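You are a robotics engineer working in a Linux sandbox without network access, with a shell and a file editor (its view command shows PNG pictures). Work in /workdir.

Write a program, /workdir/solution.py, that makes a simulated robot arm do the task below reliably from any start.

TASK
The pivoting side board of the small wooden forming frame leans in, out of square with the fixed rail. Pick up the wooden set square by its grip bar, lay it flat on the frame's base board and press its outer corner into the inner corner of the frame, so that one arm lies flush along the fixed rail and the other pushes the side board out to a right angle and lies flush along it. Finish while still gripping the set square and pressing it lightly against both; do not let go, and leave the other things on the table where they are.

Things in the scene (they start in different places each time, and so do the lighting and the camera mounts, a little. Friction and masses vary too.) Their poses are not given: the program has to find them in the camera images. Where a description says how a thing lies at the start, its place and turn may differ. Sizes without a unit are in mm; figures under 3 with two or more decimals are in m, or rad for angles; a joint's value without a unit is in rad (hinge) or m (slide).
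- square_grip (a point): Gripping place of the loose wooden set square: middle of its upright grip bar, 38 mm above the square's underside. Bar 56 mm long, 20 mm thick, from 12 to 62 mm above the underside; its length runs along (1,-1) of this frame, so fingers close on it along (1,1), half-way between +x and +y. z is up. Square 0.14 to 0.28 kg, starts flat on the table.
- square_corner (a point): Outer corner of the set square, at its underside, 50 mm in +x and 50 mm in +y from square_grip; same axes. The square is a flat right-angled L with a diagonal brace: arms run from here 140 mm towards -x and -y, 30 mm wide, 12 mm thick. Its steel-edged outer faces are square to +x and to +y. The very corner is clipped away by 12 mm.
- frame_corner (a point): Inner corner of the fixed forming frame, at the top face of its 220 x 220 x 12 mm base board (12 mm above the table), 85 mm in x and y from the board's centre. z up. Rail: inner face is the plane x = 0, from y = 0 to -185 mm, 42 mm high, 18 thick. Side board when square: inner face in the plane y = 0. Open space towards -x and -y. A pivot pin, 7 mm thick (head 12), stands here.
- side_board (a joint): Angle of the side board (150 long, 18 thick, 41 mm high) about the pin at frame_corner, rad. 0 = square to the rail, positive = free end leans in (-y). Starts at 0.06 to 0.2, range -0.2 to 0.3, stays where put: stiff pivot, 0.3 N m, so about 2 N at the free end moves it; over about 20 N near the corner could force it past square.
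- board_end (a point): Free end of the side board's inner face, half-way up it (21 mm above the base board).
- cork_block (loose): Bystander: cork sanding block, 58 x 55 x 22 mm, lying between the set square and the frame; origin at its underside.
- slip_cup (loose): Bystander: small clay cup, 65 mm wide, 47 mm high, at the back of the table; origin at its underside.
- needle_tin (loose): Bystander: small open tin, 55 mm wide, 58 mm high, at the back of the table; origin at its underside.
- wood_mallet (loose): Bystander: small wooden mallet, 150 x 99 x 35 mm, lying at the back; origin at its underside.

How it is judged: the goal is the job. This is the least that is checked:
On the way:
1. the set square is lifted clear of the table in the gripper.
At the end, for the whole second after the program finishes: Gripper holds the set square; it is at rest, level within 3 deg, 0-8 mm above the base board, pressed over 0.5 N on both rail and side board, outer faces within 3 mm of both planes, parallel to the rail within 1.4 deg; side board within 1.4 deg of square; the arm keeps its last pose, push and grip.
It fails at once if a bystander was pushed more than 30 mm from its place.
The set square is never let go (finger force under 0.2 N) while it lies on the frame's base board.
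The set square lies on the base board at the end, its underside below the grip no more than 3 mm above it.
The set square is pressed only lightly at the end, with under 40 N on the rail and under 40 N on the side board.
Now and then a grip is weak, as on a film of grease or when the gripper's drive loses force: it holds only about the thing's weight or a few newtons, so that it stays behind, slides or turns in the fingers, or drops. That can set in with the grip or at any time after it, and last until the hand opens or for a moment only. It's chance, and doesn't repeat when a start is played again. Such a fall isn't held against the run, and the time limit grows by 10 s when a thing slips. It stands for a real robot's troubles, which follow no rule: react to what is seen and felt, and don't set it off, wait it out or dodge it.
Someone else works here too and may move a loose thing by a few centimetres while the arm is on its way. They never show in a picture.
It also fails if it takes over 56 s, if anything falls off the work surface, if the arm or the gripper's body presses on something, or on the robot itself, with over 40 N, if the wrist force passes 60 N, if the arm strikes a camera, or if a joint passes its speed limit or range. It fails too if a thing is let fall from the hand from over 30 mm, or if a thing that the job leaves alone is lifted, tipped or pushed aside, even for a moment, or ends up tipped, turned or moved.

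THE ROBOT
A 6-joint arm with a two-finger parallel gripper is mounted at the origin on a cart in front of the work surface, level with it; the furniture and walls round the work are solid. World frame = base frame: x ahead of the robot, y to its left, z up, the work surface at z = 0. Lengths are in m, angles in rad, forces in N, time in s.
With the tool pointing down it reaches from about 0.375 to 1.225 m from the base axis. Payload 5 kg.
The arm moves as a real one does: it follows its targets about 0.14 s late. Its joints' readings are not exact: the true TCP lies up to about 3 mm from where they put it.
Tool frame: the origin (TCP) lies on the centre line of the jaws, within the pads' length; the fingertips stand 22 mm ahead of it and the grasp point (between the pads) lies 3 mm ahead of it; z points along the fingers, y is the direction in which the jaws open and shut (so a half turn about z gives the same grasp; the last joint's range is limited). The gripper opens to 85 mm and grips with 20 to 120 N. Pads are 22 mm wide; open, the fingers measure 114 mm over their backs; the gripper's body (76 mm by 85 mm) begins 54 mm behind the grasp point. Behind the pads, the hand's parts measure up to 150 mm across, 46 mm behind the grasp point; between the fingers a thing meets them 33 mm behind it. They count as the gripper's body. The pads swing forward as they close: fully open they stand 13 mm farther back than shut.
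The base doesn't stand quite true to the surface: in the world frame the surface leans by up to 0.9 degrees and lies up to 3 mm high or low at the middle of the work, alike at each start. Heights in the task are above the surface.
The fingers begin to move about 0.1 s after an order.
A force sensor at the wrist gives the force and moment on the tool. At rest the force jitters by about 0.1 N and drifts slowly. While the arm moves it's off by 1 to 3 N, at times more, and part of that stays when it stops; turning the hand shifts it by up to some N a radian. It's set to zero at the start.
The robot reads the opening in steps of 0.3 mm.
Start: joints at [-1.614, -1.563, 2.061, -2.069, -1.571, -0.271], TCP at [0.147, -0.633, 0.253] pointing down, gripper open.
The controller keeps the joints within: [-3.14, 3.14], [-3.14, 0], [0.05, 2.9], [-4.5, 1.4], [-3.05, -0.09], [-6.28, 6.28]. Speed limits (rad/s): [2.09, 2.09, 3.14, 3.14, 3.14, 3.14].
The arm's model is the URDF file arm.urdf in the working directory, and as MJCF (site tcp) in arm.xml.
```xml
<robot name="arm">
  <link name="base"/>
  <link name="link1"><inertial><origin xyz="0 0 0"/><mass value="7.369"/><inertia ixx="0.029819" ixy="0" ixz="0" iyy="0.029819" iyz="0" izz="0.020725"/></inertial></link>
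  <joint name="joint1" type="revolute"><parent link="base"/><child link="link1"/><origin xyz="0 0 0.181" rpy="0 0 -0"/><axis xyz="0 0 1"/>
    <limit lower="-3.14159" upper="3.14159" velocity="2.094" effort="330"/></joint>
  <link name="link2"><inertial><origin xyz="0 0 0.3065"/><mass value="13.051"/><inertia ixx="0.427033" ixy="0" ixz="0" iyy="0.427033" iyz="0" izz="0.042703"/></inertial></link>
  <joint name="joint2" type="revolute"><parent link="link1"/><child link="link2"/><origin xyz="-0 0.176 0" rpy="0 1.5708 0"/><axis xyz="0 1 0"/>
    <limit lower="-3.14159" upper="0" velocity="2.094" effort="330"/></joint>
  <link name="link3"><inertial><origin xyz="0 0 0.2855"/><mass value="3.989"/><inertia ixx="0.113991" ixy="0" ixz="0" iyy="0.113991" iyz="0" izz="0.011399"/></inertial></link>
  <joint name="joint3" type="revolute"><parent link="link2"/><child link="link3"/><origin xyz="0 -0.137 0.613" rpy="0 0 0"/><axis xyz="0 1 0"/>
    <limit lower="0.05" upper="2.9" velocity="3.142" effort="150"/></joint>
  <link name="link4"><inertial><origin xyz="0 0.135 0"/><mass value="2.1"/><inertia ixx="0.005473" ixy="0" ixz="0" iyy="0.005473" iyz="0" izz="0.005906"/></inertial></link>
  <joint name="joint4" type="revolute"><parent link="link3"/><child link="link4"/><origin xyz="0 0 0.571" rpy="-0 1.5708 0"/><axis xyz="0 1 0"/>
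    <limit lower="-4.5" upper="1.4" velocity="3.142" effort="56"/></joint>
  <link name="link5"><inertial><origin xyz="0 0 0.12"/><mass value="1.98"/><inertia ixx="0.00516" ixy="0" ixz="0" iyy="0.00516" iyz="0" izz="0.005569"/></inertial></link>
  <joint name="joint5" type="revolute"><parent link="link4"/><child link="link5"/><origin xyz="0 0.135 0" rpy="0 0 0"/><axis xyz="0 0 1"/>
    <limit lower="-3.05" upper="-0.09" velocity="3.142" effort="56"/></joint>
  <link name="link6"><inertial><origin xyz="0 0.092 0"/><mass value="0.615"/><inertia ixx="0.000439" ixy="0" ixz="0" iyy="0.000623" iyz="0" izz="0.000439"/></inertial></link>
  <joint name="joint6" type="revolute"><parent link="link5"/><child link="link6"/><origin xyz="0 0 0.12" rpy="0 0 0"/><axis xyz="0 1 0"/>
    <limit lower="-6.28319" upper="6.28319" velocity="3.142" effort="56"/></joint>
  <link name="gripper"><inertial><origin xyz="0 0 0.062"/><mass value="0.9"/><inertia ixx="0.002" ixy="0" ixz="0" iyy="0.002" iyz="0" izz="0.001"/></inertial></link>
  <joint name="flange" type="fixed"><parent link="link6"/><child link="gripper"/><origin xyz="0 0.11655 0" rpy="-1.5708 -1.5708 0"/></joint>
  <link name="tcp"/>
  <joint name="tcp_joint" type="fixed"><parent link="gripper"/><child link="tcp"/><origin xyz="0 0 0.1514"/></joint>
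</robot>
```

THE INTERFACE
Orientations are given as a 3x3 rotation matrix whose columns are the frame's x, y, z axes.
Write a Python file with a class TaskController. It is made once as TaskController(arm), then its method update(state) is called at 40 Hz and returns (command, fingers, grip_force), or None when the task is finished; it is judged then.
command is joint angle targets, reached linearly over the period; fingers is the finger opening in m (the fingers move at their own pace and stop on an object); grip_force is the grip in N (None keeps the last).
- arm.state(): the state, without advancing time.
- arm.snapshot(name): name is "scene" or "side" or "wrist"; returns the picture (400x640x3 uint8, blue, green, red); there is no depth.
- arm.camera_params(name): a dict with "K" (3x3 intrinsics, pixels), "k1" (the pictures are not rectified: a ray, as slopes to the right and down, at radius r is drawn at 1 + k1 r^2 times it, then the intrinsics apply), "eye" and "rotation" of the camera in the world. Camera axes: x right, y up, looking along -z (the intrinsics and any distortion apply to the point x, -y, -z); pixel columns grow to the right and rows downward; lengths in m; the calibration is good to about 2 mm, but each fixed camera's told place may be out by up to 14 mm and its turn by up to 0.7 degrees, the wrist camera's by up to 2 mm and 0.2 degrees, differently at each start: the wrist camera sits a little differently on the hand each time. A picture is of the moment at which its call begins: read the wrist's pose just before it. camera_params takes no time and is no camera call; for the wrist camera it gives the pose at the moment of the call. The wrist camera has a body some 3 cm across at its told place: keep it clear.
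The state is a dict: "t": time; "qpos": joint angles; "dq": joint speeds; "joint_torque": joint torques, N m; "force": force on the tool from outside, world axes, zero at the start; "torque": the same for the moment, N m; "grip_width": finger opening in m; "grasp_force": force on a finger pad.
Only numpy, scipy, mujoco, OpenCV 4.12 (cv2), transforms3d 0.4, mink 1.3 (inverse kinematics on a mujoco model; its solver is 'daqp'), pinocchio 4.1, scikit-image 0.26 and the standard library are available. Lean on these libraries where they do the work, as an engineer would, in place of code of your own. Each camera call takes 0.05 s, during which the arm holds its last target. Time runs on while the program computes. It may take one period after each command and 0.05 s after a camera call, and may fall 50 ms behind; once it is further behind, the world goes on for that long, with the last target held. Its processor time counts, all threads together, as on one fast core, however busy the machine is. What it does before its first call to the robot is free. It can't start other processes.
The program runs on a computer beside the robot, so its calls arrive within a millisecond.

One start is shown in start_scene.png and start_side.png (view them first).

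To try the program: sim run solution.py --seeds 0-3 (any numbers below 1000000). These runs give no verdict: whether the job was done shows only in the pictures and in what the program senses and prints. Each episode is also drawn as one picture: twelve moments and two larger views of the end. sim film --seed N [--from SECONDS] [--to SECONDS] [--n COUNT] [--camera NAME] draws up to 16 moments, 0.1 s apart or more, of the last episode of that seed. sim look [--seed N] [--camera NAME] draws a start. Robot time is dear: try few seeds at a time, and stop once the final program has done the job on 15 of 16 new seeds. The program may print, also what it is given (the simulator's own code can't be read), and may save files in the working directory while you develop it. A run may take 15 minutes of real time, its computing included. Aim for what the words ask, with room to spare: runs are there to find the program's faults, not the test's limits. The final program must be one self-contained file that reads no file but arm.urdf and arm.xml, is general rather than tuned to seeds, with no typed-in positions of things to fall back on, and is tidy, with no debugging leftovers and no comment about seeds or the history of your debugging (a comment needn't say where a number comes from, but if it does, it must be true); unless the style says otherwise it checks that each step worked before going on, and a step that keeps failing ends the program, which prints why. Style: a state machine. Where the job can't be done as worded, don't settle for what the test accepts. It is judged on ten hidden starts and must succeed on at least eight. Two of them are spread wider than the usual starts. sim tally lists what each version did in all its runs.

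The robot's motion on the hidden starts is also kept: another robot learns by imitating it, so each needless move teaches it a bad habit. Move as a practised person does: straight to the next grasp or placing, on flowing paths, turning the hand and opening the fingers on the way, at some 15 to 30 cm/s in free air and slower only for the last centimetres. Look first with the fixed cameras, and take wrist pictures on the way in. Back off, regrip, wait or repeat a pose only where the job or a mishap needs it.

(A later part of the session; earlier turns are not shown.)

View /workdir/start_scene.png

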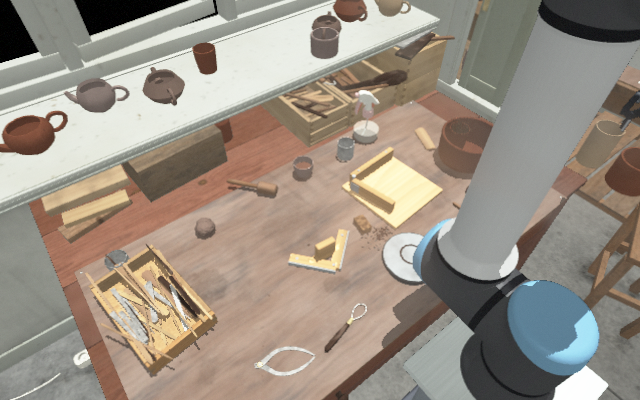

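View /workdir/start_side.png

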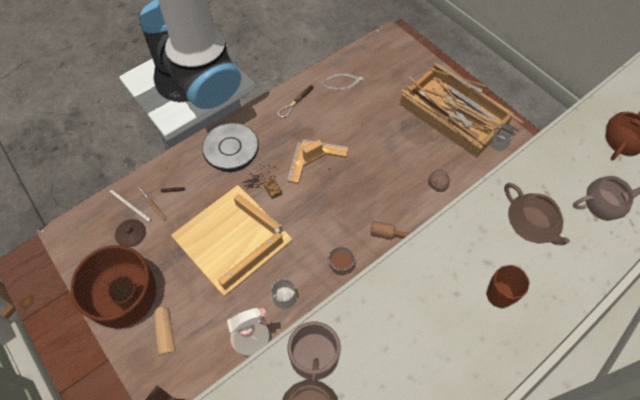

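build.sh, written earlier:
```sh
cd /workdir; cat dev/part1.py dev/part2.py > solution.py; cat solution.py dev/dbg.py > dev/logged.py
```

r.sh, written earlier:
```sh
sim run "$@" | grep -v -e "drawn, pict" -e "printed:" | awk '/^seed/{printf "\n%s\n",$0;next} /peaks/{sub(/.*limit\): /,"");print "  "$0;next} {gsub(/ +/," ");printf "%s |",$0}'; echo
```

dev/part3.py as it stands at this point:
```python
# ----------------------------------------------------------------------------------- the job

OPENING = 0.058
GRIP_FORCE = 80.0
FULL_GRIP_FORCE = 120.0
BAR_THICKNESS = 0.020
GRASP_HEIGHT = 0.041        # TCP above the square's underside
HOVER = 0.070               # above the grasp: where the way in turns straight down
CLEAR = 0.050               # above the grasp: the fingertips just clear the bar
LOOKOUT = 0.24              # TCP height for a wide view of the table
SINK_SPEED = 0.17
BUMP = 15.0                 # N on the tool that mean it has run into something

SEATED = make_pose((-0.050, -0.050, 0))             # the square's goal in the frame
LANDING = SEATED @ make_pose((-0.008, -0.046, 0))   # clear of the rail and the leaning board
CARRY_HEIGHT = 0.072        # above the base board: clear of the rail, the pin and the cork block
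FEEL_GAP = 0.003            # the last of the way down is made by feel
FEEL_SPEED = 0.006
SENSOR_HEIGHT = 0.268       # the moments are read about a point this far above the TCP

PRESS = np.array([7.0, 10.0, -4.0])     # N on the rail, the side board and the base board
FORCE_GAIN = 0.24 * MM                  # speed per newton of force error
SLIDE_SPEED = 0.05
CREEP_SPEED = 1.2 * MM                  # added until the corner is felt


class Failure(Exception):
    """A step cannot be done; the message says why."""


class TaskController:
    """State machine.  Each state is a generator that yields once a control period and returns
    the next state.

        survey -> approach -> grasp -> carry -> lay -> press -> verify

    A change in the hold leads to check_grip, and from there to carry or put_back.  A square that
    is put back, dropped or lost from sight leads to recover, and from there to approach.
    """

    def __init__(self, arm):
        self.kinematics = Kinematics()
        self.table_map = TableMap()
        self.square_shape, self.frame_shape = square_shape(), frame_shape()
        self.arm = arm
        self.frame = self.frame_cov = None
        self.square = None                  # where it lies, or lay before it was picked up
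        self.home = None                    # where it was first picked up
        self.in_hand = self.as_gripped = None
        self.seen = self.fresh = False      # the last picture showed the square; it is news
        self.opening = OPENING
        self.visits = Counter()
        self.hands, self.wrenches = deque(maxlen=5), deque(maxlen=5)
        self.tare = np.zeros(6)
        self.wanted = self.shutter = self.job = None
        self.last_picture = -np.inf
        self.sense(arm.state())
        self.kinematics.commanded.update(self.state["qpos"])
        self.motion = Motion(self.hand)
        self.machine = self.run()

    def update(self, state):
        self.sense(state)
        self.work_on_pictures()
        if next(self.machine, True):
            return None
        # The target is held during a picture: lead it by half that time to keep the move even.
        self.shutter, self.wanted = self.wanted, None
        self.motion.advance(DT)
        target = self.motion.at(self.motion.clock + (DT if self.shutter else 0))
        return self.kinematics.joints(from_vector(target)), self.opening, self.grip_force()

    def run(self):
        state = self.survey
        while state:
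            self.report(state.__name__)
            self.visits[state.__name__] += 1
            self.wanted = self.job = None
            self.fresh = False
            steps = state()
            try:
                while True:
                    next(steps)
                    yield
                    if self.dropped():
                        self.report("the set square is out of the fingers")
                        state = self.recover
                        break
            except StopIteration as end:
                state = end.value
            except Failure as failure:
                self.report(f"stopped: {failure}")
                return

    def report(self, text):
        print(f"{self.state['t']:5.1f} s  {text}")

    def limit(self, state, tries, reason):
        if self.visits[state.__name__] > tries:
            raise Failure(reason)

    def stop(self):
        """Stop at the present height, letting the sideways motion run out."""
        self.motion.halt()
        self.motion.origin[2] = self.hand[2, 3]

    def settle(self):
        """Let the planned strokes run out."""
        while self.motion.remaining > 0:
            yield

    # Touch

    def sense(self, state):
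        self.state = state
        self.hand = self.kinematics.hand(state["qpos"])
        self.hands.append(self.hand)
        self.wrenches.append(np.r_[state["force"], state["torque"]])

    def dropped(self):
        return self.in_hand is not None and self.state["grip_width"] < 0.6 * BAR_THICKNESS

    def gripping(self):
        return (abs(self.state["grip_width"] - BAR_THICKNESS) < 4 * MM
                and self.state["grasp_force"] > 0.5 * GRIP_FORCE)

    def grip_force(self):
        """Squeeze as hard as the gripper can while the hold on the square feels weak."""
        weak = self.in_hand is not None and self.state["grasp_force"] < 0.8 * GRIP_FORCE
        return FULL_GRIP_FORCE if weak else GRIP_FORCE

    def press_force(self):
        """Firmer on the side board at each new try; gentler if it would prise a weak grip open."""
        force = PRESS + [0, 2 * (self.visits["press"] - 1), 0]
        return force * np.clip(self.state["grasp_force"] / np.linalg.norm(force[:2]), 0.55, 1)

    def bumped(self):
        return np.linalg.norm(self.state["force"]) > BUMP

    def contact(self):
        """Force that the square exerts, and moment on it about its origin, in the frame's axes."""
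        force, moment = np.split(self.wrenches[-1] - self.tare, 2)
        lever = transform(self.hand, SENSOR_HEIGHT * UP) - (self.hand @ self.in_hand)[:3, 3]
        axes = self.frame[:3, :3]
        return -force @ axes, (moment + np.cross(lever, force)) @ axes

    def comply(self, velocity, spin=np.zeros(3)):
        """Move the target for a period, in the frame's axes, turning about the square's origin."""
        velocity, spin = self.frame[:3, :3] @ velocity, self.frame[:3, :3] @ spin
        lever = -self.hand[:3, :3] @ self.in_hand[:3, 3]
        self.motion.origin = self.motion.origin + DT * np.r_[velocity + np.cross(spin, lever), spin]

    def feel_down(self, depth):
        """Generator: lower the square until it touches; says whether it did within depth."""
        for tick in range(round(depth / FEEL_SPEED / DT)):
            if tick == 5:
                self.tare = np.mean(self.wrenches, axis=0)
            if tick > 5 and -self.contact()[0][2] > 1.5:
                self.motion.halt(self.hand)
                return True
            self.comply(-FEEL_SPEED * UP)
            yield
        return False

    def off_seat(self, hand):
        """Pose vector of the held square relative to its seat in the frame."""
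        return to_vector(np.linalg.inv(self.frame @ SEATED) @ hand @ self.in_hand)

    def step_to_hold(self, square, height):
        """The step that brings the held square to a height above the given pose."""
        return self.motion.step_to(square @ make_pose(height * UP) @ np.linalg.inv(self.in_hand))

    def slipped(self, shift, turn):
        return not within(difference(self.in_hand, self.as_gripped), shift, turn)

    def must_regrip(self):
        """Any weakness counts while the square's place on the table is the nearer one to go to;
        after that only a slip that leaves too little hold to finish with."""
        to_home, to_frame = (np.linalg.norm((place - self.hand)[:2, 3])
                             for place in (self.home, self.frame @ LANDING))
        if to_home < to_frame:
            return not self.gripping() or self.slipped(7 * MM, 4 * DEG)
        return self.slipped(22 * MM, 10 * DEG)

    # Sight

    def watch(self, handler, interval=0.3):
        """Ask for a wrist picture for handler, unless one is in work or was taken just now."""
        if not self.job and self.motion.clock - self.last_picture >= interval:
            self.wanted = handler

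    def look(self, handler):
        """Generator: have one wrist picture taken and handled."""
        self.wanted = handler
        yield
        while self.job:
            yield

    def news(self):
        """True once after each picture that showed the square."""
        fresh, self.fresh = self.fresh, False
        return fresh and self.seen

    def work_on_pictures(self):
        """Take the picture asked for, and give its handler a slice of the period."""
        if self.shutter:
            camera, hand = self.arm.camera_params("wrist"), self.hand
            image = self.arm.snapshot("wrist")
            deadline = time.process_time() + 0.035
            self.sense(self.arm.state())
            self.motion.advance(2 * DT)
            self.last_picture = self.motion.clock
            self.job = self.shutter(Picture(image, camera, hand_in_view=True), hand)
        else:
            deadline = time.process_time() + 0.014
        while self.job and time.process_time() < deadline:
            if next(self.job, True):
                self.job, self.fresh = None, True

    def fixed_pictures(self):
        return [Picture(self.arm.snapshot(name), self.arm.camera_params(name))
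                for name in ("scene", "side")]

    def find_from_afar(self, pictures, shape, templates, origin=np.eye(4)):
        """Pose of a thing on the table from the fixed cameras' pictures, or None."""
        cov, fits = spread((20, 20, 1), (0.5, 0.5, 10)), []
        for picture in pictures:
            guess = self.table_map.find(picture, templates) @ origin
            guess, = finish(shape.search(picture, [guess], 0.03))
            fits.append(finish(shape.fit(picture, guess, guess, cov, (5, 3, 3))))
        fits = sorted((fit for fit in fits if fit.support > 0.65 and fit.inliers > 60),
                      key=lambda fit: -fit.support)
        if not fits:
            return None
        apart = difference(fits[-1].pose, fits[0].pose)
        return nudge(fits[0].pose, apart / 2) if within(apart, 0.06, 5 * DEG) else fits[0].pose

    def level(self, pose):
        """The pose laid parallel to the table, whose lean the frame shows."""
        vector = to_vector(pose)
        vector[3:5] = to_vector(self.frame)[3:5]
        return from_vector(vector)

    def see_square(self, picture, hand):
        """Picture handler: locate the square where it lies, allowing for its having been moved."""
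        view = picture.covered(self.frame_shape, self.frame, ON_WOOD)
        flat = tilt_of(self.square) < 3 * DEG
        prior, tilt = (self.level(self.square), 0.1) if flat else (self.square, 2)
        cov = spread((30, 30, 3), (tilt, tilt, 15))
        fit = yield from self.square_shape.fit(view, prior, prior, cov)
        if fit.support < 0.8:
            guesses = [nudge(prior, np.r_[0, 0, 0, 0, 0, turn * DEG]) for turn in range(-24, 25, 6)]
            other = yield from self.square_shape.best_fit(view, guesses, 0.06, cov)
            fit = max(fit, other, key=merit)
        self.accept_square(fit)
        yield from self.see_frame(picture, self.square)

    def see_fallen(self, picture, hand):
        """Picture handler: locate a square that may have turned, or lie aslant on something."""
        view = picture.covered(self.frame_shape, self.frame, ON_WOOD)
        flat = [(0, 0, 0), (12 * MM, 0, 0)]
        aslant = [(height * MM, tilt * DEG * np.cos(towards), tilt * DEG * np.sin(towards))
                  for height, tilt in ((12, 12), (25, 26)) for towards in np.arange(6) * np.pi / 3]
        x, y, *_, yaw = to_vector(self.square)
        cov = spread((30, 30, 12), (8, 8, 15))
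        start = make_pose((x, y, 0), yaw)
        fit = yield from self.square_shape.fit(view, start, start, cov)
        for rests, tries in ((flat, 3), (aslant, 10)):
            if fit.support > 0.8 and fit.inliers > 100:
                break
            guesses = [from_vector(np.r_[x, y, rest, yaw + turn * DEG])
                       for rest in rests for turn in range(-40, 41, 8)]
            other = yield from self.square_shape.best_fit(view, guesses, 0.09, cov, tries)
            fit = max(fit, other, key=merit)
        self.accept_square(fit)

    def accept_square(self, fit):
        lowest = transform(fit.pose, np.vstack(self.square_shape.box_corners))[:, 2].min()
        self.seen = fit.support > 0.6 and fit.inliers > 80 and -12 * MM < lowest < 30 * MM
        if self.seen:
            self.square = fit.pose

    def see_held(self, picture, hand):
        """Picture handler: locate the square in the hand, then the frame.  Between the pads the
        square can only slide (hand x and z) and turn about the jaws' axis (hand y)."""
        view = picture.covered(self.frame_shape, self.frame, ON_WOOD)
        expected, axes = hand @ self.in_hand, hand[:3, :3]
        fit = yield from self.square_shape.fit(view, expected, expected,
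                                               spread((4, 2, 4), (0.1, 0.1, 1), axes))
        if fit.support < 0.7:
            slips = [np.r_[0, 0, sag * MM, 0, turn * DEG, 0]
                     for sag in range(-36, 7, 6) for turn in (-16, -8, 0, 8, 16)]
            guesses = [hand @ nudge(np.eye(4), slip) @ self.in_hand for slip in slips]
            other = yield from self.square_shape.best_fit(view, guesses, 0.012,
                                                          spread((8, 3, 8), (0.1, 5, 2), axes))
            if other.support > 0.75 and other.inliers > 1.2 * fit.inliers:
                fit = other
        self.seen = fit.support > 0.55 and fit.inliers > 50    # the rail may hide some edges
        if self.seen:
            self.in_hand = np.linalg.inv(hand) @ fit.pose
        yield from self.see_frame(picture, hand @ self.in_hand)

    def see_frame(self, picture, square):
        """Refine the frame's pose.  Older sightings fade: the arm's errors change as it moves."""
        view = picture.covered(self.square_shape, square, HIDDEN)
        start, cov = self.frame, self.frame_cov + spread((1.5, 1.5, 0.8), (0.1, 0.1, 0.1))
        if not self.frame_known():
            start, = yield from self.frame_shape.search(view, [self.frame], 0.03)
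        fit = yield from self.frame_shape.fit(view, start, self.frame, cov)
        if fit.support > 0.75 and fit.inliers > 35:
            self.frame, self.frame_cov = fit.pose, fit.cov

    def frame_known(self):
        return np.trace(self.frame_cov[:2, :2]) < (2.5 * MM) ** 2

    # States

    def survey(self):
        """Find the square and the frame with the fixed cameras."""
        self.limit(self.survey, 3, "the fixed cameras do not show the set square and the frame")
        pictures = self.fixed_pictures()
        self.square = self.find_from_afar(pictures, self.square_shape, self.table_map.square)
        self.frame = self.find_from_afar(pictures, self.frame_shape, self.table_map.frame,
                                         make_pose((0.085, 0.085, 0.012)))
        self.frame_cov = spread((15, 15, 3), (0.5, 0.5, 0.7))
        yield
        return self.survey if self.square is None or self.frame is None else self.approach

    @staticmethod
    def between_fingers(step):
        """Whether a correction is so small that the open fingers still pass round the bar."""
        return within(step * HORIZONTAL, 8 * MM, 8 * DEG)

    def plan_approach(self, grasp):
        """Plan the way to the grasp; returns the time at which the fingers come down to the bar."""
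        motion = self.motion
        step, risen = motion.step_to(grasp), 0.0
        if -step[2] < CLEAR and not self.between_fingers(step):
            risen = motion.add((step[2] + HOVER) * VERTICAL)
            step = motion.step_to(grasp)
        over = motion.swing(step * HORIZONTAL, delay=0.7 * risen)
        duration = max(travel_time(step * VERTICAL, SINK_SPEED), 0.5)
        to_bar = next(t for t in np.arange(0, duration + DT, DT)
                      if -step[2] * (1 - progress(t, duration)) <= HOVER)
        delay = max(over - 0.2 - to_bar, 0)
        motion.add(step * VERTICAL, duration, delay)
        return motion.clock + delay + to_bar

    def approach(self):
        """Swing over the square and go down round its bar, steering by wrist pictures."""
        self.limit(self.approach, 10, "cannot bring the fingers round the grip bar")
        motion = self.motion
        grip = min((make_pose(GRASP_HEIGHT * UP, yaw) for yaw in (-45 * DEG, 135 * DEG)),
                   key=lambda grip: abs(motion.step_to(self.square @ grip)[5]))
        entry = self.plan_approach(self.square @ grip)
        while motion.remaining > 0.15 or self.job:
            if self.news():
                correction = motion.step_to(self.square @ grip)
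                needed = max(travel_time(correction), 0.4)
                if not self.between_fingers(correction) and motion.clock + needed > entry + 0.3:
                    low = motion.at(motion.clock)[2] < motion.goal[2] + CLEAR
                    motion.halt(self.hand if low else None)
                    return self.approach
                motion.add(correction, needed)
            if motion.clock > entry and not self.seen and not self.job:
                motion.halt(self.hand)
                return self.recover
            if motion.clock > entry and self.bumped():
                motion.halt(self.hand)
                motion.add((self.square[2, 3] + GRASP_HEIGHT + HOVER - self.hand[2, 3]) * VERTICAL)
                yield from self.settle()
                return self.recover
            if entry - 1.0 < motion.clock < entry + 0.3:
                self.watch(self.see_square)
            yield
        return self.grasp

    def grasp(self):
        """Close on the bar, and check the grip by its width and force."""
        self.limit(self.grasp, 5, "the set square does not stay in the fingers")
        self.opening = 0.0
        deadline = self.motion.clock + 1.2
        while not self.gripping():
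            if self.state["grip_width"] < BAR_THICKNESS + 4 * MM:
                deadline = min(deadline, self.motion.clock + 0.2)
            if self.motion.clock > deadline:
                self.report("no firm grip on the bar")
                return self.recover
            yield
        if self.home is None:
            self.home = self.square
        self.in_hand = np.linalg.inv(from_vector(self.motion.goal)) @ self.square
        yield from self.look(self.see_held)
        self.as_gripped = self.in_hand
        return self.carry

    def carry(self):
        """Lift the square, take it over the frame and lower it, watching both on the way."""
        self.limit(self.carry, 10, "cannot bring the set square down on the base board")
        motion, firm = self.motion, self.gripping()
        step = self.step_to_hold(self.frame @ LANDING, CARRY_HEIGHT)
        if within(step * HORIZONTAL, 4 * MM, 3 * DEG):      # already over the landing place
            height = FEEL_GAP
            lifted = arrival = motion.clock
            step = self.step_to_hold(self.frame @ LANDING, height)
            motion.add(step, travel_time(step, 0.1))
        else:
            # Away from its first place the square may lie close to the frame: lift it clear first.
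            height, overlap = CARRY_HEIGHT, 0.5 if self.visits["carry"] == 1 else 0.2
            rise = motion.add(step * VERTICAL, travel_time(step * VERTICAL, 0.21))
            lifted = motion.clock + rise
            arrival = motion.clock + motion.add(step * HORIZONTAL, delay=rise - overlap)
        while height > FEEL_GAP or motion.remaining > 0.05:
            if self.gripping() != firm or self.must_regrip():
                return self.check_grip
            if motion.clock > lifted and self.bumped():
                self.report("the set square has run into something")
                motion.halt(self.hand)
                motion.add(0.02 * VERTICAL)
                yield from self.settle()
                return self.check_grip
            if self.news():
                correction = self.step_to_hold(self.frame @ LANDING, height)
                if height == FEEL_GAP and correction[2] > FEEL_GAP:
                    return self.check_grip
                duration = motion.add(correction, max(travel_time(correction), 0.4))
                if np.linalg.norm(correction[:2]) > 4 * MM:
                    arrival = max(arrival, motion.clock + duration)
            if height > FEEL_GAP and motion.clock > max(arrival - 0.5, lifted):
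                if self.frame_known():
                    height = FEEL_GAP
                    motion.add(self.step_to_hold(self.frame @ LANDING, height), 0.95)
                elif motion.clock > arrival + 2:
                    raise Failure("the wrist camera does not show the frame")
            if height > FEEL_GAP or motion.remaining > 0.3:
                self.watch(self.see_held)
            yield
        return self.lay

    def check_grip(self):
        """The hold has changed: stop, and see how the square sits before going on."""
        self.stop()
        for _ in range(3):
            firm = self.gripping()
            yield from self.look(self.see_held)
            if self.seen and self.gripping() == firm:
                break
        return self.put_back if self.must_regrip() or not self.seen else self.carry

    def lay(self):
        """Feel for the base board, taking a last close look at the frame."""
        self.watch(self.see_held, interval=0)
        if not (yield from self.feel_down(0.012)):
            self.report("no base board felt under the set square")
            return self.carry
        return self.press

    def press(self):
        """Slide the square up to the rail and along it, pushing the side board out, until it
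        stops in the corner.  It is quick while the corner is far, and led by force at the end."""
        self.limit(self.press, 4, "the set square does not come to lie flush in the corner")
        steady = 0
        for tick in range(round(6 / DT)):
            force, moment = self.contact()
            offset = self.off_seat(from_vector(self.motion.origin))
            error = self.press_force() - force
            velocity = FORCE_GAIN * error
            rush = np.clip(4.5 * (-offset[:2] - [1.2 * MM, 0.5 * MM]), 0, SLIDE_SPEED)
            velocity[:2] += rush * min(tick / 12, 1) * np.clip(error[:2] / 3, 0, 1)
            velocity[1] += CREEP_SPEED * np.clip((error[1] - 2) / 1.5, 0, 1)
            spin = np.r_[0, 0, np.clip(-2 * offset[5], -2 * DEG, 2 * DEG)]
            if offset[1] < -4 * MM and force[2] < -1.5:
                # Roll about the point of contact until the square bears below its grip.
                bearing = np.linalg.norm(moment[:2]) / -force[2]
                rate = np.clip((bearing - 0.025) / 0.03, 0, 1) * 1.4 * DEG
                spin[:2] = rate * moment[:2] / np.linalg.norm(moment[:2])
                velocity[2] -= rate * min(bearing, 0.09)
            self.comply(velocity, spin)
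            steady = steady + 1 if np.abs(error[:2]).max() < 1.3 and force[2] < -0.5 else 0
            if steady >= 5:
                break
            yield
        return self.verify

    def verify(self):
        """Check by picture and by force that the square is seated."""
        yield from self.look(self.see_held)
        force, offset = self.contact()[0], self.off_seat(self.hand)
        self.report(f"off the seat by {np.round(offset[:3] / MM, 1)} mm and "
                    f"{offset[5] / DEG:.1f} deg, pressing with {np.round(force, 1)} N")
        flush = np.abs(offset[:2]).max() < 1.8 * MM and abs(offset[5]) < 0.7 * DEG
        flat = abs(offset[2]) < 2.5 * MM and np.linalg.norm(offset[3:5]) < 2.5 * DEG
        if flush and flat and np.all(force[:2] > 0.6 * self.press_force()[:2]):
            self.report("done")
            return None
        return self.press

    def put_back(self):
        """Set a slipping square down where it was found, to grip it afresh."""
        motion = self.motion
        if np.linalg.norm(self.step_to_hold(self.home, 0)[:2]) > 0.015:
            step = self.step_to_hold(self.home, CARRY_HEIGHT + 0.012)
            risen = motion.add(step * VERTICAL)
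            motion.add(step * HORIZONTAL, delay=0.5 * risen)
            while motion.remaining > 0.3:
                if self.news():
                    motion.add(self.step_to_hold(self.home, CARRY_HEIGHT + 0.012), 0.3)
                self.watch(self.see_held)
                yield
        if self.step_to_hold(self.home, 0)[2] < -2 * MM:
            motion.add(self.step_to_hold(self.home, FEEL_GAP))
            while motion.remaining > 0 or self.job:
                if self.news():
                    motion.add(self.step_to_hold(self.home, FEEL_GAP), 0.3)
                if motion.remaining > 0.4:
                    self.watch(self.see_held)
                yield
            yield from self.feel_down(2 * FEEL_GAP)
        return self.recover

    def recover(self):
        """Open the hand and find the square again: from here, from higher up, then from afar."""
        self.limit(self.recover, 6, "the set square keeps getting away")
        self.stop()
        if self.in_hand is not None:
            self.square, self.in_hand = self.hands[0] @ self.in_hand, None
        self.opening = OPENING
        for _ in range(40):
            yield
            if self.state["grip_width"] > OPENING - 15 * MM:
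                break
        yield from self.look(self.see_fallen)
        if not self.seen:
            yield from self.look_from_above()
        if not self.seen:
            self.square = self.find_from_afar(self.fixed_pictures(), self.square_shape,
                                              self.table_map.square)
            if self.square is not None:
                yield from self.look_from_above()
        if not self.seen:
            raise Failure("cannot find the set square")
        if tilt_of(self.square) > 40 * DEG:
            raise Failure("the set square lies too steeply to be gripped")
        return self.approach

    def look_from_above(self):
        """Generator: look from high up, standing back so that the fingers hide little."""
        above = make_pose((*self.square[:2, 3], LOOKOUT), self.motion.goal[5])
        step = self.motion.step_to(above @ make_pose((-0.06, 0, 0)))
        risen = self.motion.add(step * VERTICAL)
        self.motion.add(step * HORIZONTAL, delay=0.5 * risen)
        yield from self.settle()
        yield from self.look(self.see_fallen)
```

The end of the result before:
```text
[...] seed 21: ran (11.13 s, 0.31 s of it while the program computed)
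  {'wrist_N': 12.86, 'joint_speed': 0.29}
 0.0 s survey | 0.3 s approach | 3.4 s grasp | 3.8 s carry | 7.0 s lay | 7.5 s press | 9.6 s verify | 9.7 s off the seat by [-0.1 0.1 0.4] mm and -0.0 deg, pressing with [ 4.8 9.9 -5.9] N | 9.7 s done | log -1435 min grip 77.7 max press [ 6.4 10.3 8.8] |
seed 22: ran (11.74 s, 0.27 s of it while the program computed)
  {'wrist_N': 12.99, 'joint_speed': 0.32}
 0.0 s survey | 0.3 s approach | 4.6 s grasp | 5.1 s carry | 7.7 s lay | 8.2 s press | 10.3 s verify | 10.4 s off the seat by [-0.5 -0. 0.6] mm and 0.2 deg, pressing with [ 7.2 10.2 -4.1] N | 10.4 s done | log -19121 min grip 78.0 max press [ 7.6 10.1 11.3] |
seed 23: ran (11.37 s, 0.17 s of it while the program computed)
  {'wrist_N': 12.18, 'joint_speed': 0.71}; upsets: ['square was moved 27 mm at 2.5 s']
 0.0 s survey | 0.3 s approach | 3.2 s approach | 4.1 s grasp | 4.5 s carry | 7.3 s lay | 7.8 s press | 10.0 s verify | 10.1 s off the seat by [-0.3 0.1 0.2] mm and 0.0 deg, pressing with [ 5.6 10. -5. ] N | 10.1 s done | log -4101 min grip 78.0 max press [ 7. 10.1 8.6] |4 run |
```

```bash
cd /workdir; python3 dev/show.py -1435 log 9 10 2; sed -i 's/np.abs(error\[:2\]).max() < 1.3/np.abs(error[:2]).max() < 1.1/; s/steady >= 5/steady >= 8/' dev/part3.py; sh dev/build.sh; cat dev/logged.py - > dev/hold.py <<'E'

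_Logged=TaskController
class TaskController(_Logged):
    _n=0
    def update(s,st):
        if s._n==0:
            r=super().update(st)
            if r is not None: s._r=r; return r
        s._n+=1; s.sense(st)
        if s._n%12==1: print('hold',s.contact()[0].round(1),round(st['grasp_force']),np.abs(st['dq']).max().round(4))
        return s._r if s._n<50 else None
E
sh dev/r.sh dev/hold.py --seeds 21,23,24
```

```text
9.01 press w19.1 g78.9  [-0.57 -1.06 -0.01  0.39  0.22 -0.01] [0.51 0.69 0.21] [ 3.8  4.5 -6.5] [-0.14 -0.38 -0.02]
9.06 press w19.1 g79.0  [-0.57 -0.9  -0.01  0.39  0.23 -0.  ] [0.52 0.64 0.25] [ 4.4  5.  -7. ] [-0.03 -0.46 -0.02]
9.11 press w19.1 g79.0  [-0.57 -0.76 -0.01  0.38  0.23 -0.  ] [0.54 0.61 0.27] [ 4.5  5.  -6.7] [-0.06 -0.43 -0.02]
9.16 press w19.1 g78.9  [-0.56 -0.63 -0.    0.38  0.23 -0.  ] [0.56 0.6  0.3 ] [ 4.3  4.7 -6.5] [-0.12 -0.38 -0.03]
9.21 press w19.1 g78.9  [-0.56 -0.51  0.    0.38  0.24 -0.  ] [0.59 0.6  0.32] [ 4.6  4.6 -5.9] [-0.14 -0.45 -0.03]
9.26 press w19.1 g78.9  [-0.56 -0.39  0.01  0.38  0.24 -0.  ] [0.61 0.6  0.33] [ 4.6  4.5 -5.7] [-0.15 -0.44 -0.02]
9.31 press w19.1 g78.9  [-0.55 -0.27  0.02  0.38  0.25 -0.  ] [0.64 0.6  0.34] [ 4.5  4.8 -5.4] [-0.05 -0.39 -0.02]
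9.36 press w19.1 g78.9  [-0.55 -0.15  0.03  0.38  0.25 -0.  ] [0.66 0.6  0.35] [ 4.6  4.8 -5.3] [-0.05 -0.38 -0.03]
9.41 press w19.1 g78.9  [-0.55 -0.04  0.03  0.38  0.25 -0.  ] [0.68 0.6  0.36] [ 4.7  5.  -5.4] [-0.02 -0.33 -0.04]
9.46 press w19.1 g79.0  [-0.55  0.07  0.03  0.38  0.25 -0.  ] [0.7  0.59 0.39] [ 5.5  6.6 -6.6] [ 0.06 -0.43 -0.03]
9.51 press w19.1 g79.2  [-0.54  0.1   0.03  0.36  0.26 -0.01] [0.7  0.58 0.43] [ 6.2  8.7 -8.3] [ 0.18 -0.46 -0.03]
9.56 press w19.1 g79.3  [-0.54  0.12  0.04  0.35  0.26 -0.01] [0.7  0.55 0.48] [ 6.4  9.8 -8.8] [ 0.18 -0.46 -0.03]
9.61 verif w19.1 g79.3  [-0.54  0.14  0.05  0.35  0.26 -0.01] [0.7  0.53 0.52] [ 6.  10.5 -7.8] [ 0.26 -0.43 -0.05]

seed 21: ran (13.18 s, 0.16 s of it while the program computed)
  {'wrist_N': 12.85, 'joint_speed': 0.3}
 0.0 s survey | 0.3 s approach | 3.4 s grasp | 3.9 s carry | 7.0 s lay | 7.5 s press | 10.5 s verify | 10.7 s off the seat by [-0.1 0.1 0.5] mm and -0.0 deg, pressing with [ 6.2 10.1 -4.6] N | 10.7 s done | log -1435 min grip 77.7 max press [ 6.4 10.4 9.2] | hold [ 6.2 10.1 -4.6] 79 0.0005 | hold [ 6. 10.1 -4.5] 79 0.0006 | hold [ 6.1 10. -4.6] 79 0.0019 | hold [ 6. 10.2 -4.5] 79 0.0011 | hold [ 6.1 10.1 -4.7] 79 0.0009 |
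seed 23: ran (12.72 s, 0.17 s of it while the program computed)
  {'wrist_N': 17.58, 'joint_speed': 0.71}; upsets: ['square was moved 27 mm at 2.5 s']
 0.0 s survey | 0.3 s approach | 3.2 s approach | 4.1 s grasp | 4.6 s carry | 7.3 s lay | 7.8 s press | 10.1 s verify | 10.2 s off the seat by [-0.4 0.1 0.2] mm and -0.0 deg, pressing with [ 6. 9.7 -4.4] N | 10.2 s done | log -4101 min grip 45.9 max press [ 6.7 10.4 9.4] | hold [ 6. 9.7 -4.4] 46 0.0009 | hold [ 5.8 9.8 -4.2] 46 0.001 | hold [ 5.9 9.9 -4.2] 46 0.0011 | hold [ 5.7 9.9 -4.2] 46 0.0007 | hold [ 5.7 9.8 -4.2] 46 0.0009 |
seed 24: ran (13.52 s, 0.17 s of it while the program computed)
  {'wrist_N': 12.88, 'joint_speed': 0.44}; upsets: ['square was moved 35 mm at 3.6 s']
 0.0 s survey | 0.3 s approach | 4.3 s approach | 5.1 s grasp | 5.5 s carry | 8.2 s lay | 8.7 s press | 10.9 s verify | 11.0 s off the seat by [-0.5 -0.3 0.1] mm and -0.1 deg, pressing with [ 7.2 10.3 -4.5] N | 11.0 s done | log 3622 min grip 78.0 max press [ 7. 10.3 11. ] | hold [ 7.2 10.2 -4.3] 79 0.0008 | hold [ 7.3 10.4 -4.5] 79 0.0017 | hold [ 7.1 10.4 -4.5] 79 0.0016 | hold [ 7.1 10.2 -4.5] 79 0.0024 | hold [ 7.2 10.4 -4.5] 79 0.0019 |3 run |
```

```bash
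cd /workdir; sh dev/r.sh solution.py --seeds 1000-1007
```

```text

seed 1000: ran (12.22 s, 0.22 s of it while the program computed)
  {'wrist_N': 12.57, 'joint_speed': 0.67}; upsets: ['square was moved 30 mm at 3.4 s']
 0.0 s survey | 0.3 s approach | 4.6 s grasp | 5.1 s carry | 8.1 s lay | 8.6 s press | 10.8 s verify | 10.9 s off the seat by [-0.2 0.2 0.4] mm and -0.1 deg, pressing with [ 6.7 10.5 -4.4] N | 10.9 s done |
seed 1001: ran (10.87 s, 0.17 s of it while the program computed)
  {'wrist_N': 12.99, 'joint_speed': 0.44}; upsets: ['square was moved 31 mm at 2.4 s']
 0.0 s survey | 0.3 s approach | 2.8 s approach | 3.6 s grasp | 4.1 s carry | 7.1 s lay | 7.5 s press | 9.5 s verify | 9.6 s off the seat by [-0.4 -0.2 0.4] mm and -0.0 deg, pressing with [ 6.2 10.3 -4.8] N | 9.6 s done |
seed 1002: ran (11.8 s, 0.15 s of it while the program computed)
  {'wrist_N': 12.55, 'joint_speed': 0.62}
 0.0 s survey | 0.3 s approach | 4.5 s grasp | 5.0 s carry | 7.6 s lay | 8.1 s press | 10.4 s verify | 10.5 s off the seat by [-0.3 -0.3 0.2] mm and 0.0 deg, pressing with [ 7.6 10.1 -4.2] N | 10.5 s done |
seed 1003: ran (11.12 s, 0.15 s of it while the program computed)
  {'wrist_N': 12.26, 'joint_speed': 0.44}; upsets: ['square was moved 34 mm at 2.4 s']
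 0.0 s survey | 0.3 s approach | 3.6 s grasp | 4.0 s carry | 6.7 s lay | 7.3 s press | 9.8 s verify | 9.8 s off the seat by [-0.3 -0.4 0.3] mm and 0.0 deg, pressing with [ 6.3 10.1 -4.6] N | 9.8 s done |
seed 1004: ran (12.32 s, 0.05 s of it while the program computed)
  {'wrist_N': 12.42, 'joint_speed': 0.27}; upsets: ['square was moved 32 mm at 2.2 s']
 0.0 s survey | 0.2 s approach | 2.8 s approach | 3.5 s grasp | 4.0 s carry | 7.2 s lay | 8.0 s press | 10.9 s verify | 11.0 s off the seat by [-0.3 -0.3 -0.1] mm and -0.0 deg, pressing with [ 6.3 10.1 -4.4] N | 11.0 s done |
seed 1005: ran (11.65 s)
  {'wrist_N': 13.38, 'joint_speed': 0.27}
 0.0 s survey | 0.1 s approach | 3.3 s grasp | 3.8 s carry | 6.9 s lay | 7.7 s press | 10.2 s verify | 10.3 s off the seat by [-0.4 -0.4 0.1] mm and 0.0 deg, pressing with [ 6.1 10. -4.7] N | 10.3 s done |
seed 1006: ran (12.2 s, 0.1 s of it while the program computed)
  {'wrist_N': 12.97, 'joint_speed': 0.73}; upsets: ['square was moved 27 mm at 3.9 s']
 0.0 s survey | 0.2 s approach | 4.4 s approach | 5.1 s grasp | 5.5 s carry | 8.1 s lay | 8.7 s press | 10.8 s verify | 10.9 s off the seat by [-0.4 0.1 0.5] mm and 0.0 deg, pressing with [ 7.2 10.4 -4. ] N | 10.9 s done |
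seed 1007: ran (12.85 s)
  {'wrist_N': 14.92, 'joint_speed': 0.29}; upsets: ['square was moved 19 mm at 4.0 s']
 0.0 s survey | 0.1 s approach | 5.2 s grasp | 5.6 s carry | 8.7 s lay | 9.3 s press | 11.5 s verify | 11.6 s off the seat by [-0.3 0.2 0.3] mm and 0.0 deg, pressing with [ 6.7 10.5 -4.4] N | 11.6 s done |8 run |
```

```bash
cd /workdir; sh dev/r.sh solution.py --seeds 1008-1015; sim tally solution.py; ls -t pics | head -8
```

```text

seed 1008: ran (12.62 s, 0.15 s of it while the program computed)
  {'wrist_N': 12.9, 'joint_speed': 0.45}; upsets: ['square was moved 19 mm at 3.7 s']
 0.0 s survey | 0.3 s approach | 4.3 s approach | 4.9 s grasp | 5.4 s carry | 8.3 s lay | 8.9 s press | 11.2 s verify | 11.3 s off the seat by [-0.3 0.1 0.3] mm and 0.0 deg, pressing with [ 8. 9.6 -4.2] N | 11.3 s done |
seed 1009: ran (11.2 s, 0.15 s of it while the program computed)
  {'wrist_N': 13.59, 'joint_speed': 0.56}; upsets: ['square was moved 32 mm at 2.4 s']
 0.0 s survey | 0.3 s approach | 3.0 s approach | 3.8 s grasp | 4.2 s carry | 6.7 s lay | 7.3 s press | 9.8 s verify | 9.9 s off the seat by [-0.4 -0.6 0.3] mm and 0.1 deg, pressing with [ 6.2 9.9 -4.6] N | 9.9 s done |
seed 1010: ran (12.65 s, 0.12 s of it while the program computed)
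  {'wrist_N': 12.75, 'joint_speed': 0.36}
 0.0 s survey | 0.2 s approach | 4.8 s grasp | 5.3 s carry | 7.9 s lay | 8.4 s press | 11.1 s verify | 11.3 s off the seat by [-0.3 -0.3 -0.3] mm and -0.0 deg, pressing with [ 7.3 9.9 -3.5] N | 11.3 s done |
seed 1011: ran (14.48 s, 0.18 s of it while the program computed)
  {'wrist_N': 14.63, 'joint_speed': 0.38}; upsets: ['square was moved 32 mm at 3.6 s']
 0.0 s survey | 0.3 s approach | 4.1 s approach | 4.9 s grasp | 5.3 s carry | 5.5 s check_grip | 5.6 s put_back | 5.6 s recover | 6.0 s approach | 6.6 s grasp | 7.0 s carry | 10.0 s lay | 10.7 s press | 12.9 s verify | 13.2 s off the seat by [-0.4 -0.3 -0.2] mm and -0.2 deg, pressing with [ 6.9 10.6 -4.2] N | 13.2 s done |
seed 1012: ran (11.14 s, 0.07 s of it while the program computed)
  {'wrist_N': 12.47, 'joint_speed': 0.45}
 0.0 s survey | 0.2 s approach | 3.6 s grasp | 4.0 s carry | 7.2 s lay | 7.7 s press | 9.8 s verify | 9.8 s off the seat by [-0.4 -0.1 0.3] mm and -0.0 deg, pressing with [ 6. 10.9 -4.5] N | 9.8 s done |
seed 1013: ran (10.42 s, 0.1 s of it while the program computed)
  {'wrist_N': 13.2, 'joint_speed': 0.74}; upsets: ['square was moved 30 mm at 2.4 s']
 0.0 s survey | 0.2 s approach | 2.9 s approach | 3.6 s grasp | 4.0 s carry | 6.5 s lay | 7.0 s press | 9.1 s verify | 9.1 s off the seat by [-0.5 -0.2 0.6] mm and 0.1 deg, pressing with [ 5.6 9.9 -4.6] N | 9.1 s done |
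seed 1014: ran (13.7 s, 0.15 s of it while the program computed)
  {'wrist_N': 16.76, 'joint_speed': 0.29}
 0.0 s survey | 0.3 s approach | 4.5 s grasp | 5.0 s carry | 5.2 s check_grip | 5.2 s put_back | 5.2 s recover | 5.6 s approach | 6.2 s grasp | 6.7 s carry | 9.4 s lay | 9.9 s press | 12.3 s verify | 12.4 s off the seat by [-0.4 0.2 0.5] mm and 0.1 deg, pressing with [ 7.9 9.7 -3.8] N | 12.4 s done |
seed 1015: ran (13.05 s, 0.05 s of it while the program computed)
  {'wrist_N': 12.59, 'joint_speed': 0.28}; upsets: ['square was moved 29 mm at 4.3 s']
 0.0 s survey | 0.2 s approach | 4.8 s approach | 5.6 s grasp | 6.0 s carry | 9.0 s lay | 9.5 s press | 11.7 s verify | 11.8 s off the seat by [-0.4 -0.2 0.8] mm and 0.0 deg, pressing with [ 6.5 10.6 -4.2] N | 11.8 s done |8 run |
versions 1-5: 17 runs
version 6, dev/logged.py: 4 runs, on seeds 2,4-6; peak wrist force 17 N, highest fall 0 mm, largest shift of a thing to be left alone 0 mm
version 7, dev/logged.py: 8 runs, on seeds 7-14; peak wrist force 26 N, highest fall 0 mm, largest shift of a thing to be left alone 0 mm
version 8, dev/dropA.py: 1 runs, on seeds 11; peak wrist force 12 N, highest fall 42 mm, largest shift of a thing to be left alone 1 mm
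version 9, dev/dropB.py: 2 runs, on seeds 4-5; peak wrist force 21 N, highest fall 54 mm, largest shift of a thing to be left alone 0 mm
version 10, dev/dropC.py: 1 runs, on seeds 8; peak wrist force 76 N, highest fall 55 mm, largest shift of a thing to be left alone 0 mm
version 11, dev/dropB.py: 3 runs, on seeds 4-5,10; peak wrist force 28 N, highest fall 48 mm, largest shift of a thing to be left alone 45 mm
version 12, dev/dropC.py: 2 runs, on seeds 8,12; peak wrist force 21 N, highest fall 52 mm, largest shift of a thing to be left alone 0 mm
version 13, dev/slide.py: 1 runs, on seeds 7; peak wrist force 12 N, highest fall 8 mm, largest shift of a thing to be left alone 0 mm
version 14, dev/slideB.py: 2 runs, on seeds 13-14; peak wrist force 12 N, highest fall 14 mm, largest shift of a thing to be left alone 0 mm
version 15, dev/logged.py: 4 runs, on seeds 20-23; peak wrist force 13 N, highest fall 0 mm, largest shift of a thing to be left alone 0 mm
version 16, dev/hold.py: 3 runs, on seeds 21,23-24; peak wrist force 18 N, highest fall 0 mm, largest shift of a thing to be left alone 0 mm
version 17, solution.py as it stands: 16 runs, on seeds 1000-1015; peak wrist force 17 N, highest fall 0 mm, largest shift of a thing to be left alone 0 mm
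film_64_1015.png
film_64_1014.png
film_64_1013.png
film_64_1012.png
film_64_1011.png
film_64_1010.png
film_64_1009.png
film_64_1008.png
```

```bash
cd /workdir; for k in 15023 15222 -8766; do python3 dev/show.py $k pics 4.6; cp dev/p.png dev/p_$k.png; done; python3 - <<'E'
import cv2,numpy as np,glob
im=[cv2.resize(cv2.imread(f'dev/p_{k}.png'),None,fx=.5,fy=.5) for k in ('15023','15222','-8766')]
cv2.imwrite('dev/p.png',np.vstack(im))
ims=[]
for s in range(1000,1016):
    a=cv2.imread(glob.glob(f'pics/film_*_{s}.png')[0]); ims.append(cv2.resize(a[675:,:600],None,fx=.66,fy=.66))
cv2.imwrite('dev/g.png',np.vstack([np.hstack(ims[i:i+4]) for i in range(0,16,4)]))
E
```

View /workdir/dev/p.png

View /workdir/dev/g.png

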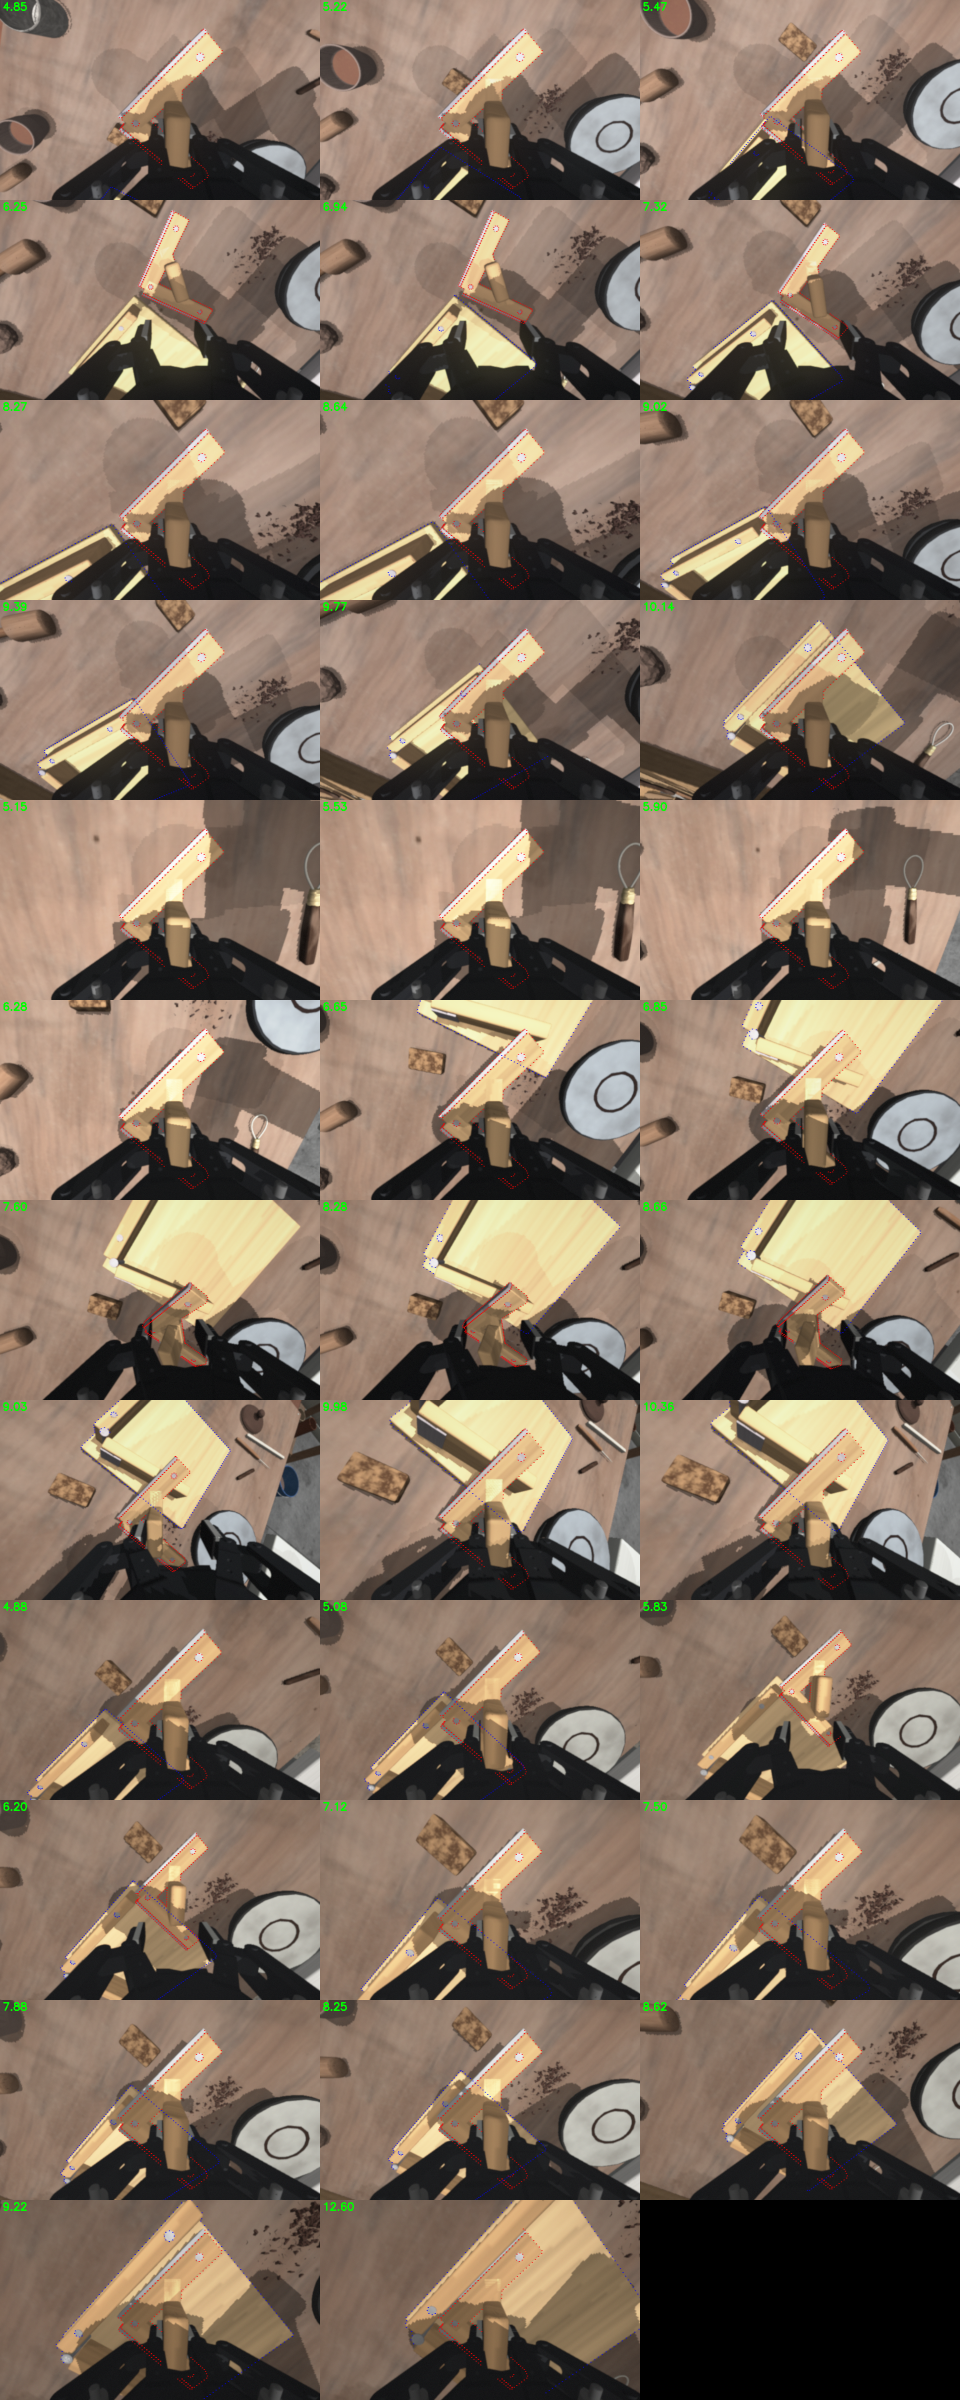

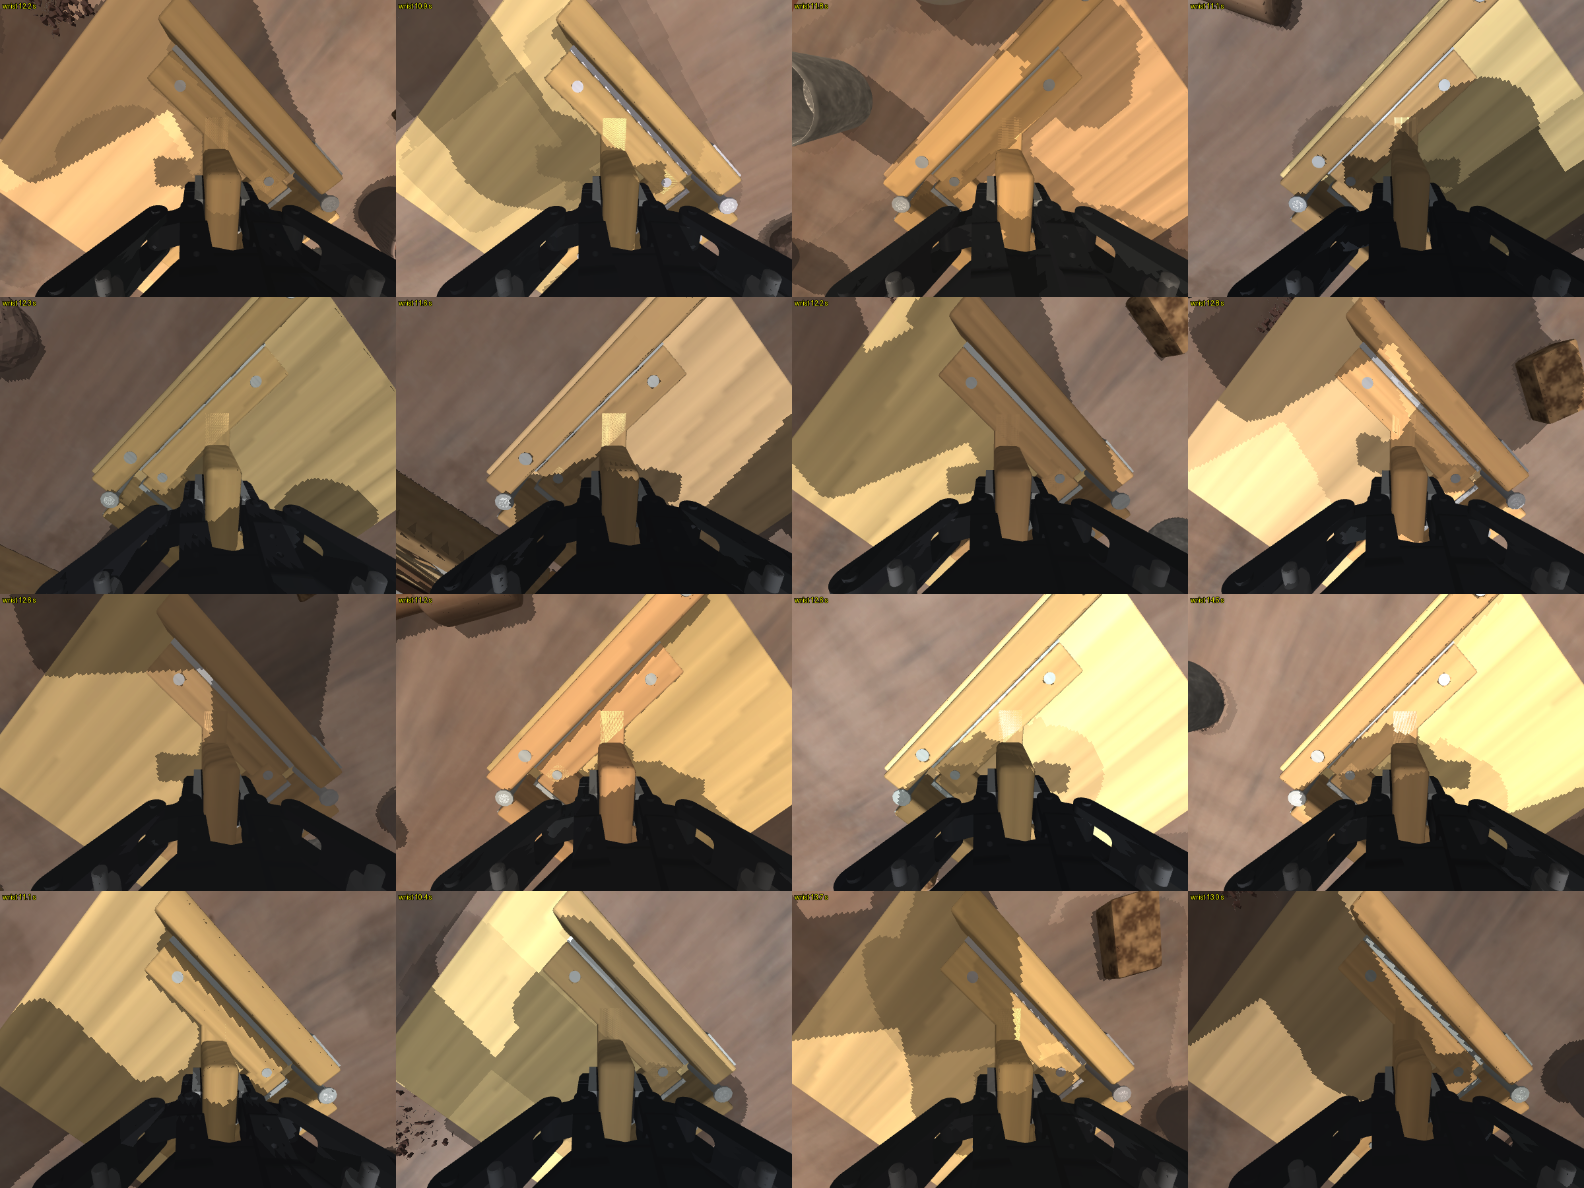

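```bash
cd /workdir; python3 - <<'E'
import pickle,numpy as np
for k,pts in (('15023',{5.47:(315,82),6.25:(288,8),7.32:(332,26),9.39:(358,30)}),('15222',{6.66:(214,120),7.60:(208,210),9.03:(146,180)}),('-8766',{4.88:(226,150),5.83:(300,74),8.25:(302,80)})):
  D=pickle.load(open(f'dev/log/{k}.pkl','rb'))
  for n,st,p,im in D['pics']:
    for t,(u,v) in pts.items():
        if abs(st['t']-t)<.012:
            K=p['K'];d=p['rotation']@[(u-K[0,2])/K[0,0],-(v-K[1,2])/K[1,1],-1]
            print(k,t,((p['eye']+d*(.018-p['eye'][2])/d[2])[:2]*1e3).round())
E
python3 -m pyflakes solution.py 2>/dev/null; grep -n -i -E "seed|debug|todo|pickle" solution.py; wc -l solution.py
```

```text
15023 5.47 [602.  -3.]
15023 6.25 [640.   8.]
15023 7.32 [630.   1.]
15023 9.39 [634.  -2.]
15222 6.66 [608.   6.]
15222 7.6 [612.   3.]
15222 9.03 [610.   7.]
-8766 4.88 [591. -43.]
-8766 5.83 [588. -37.]
-8766 8.25 [582. -25.]
1012 solution.py
```

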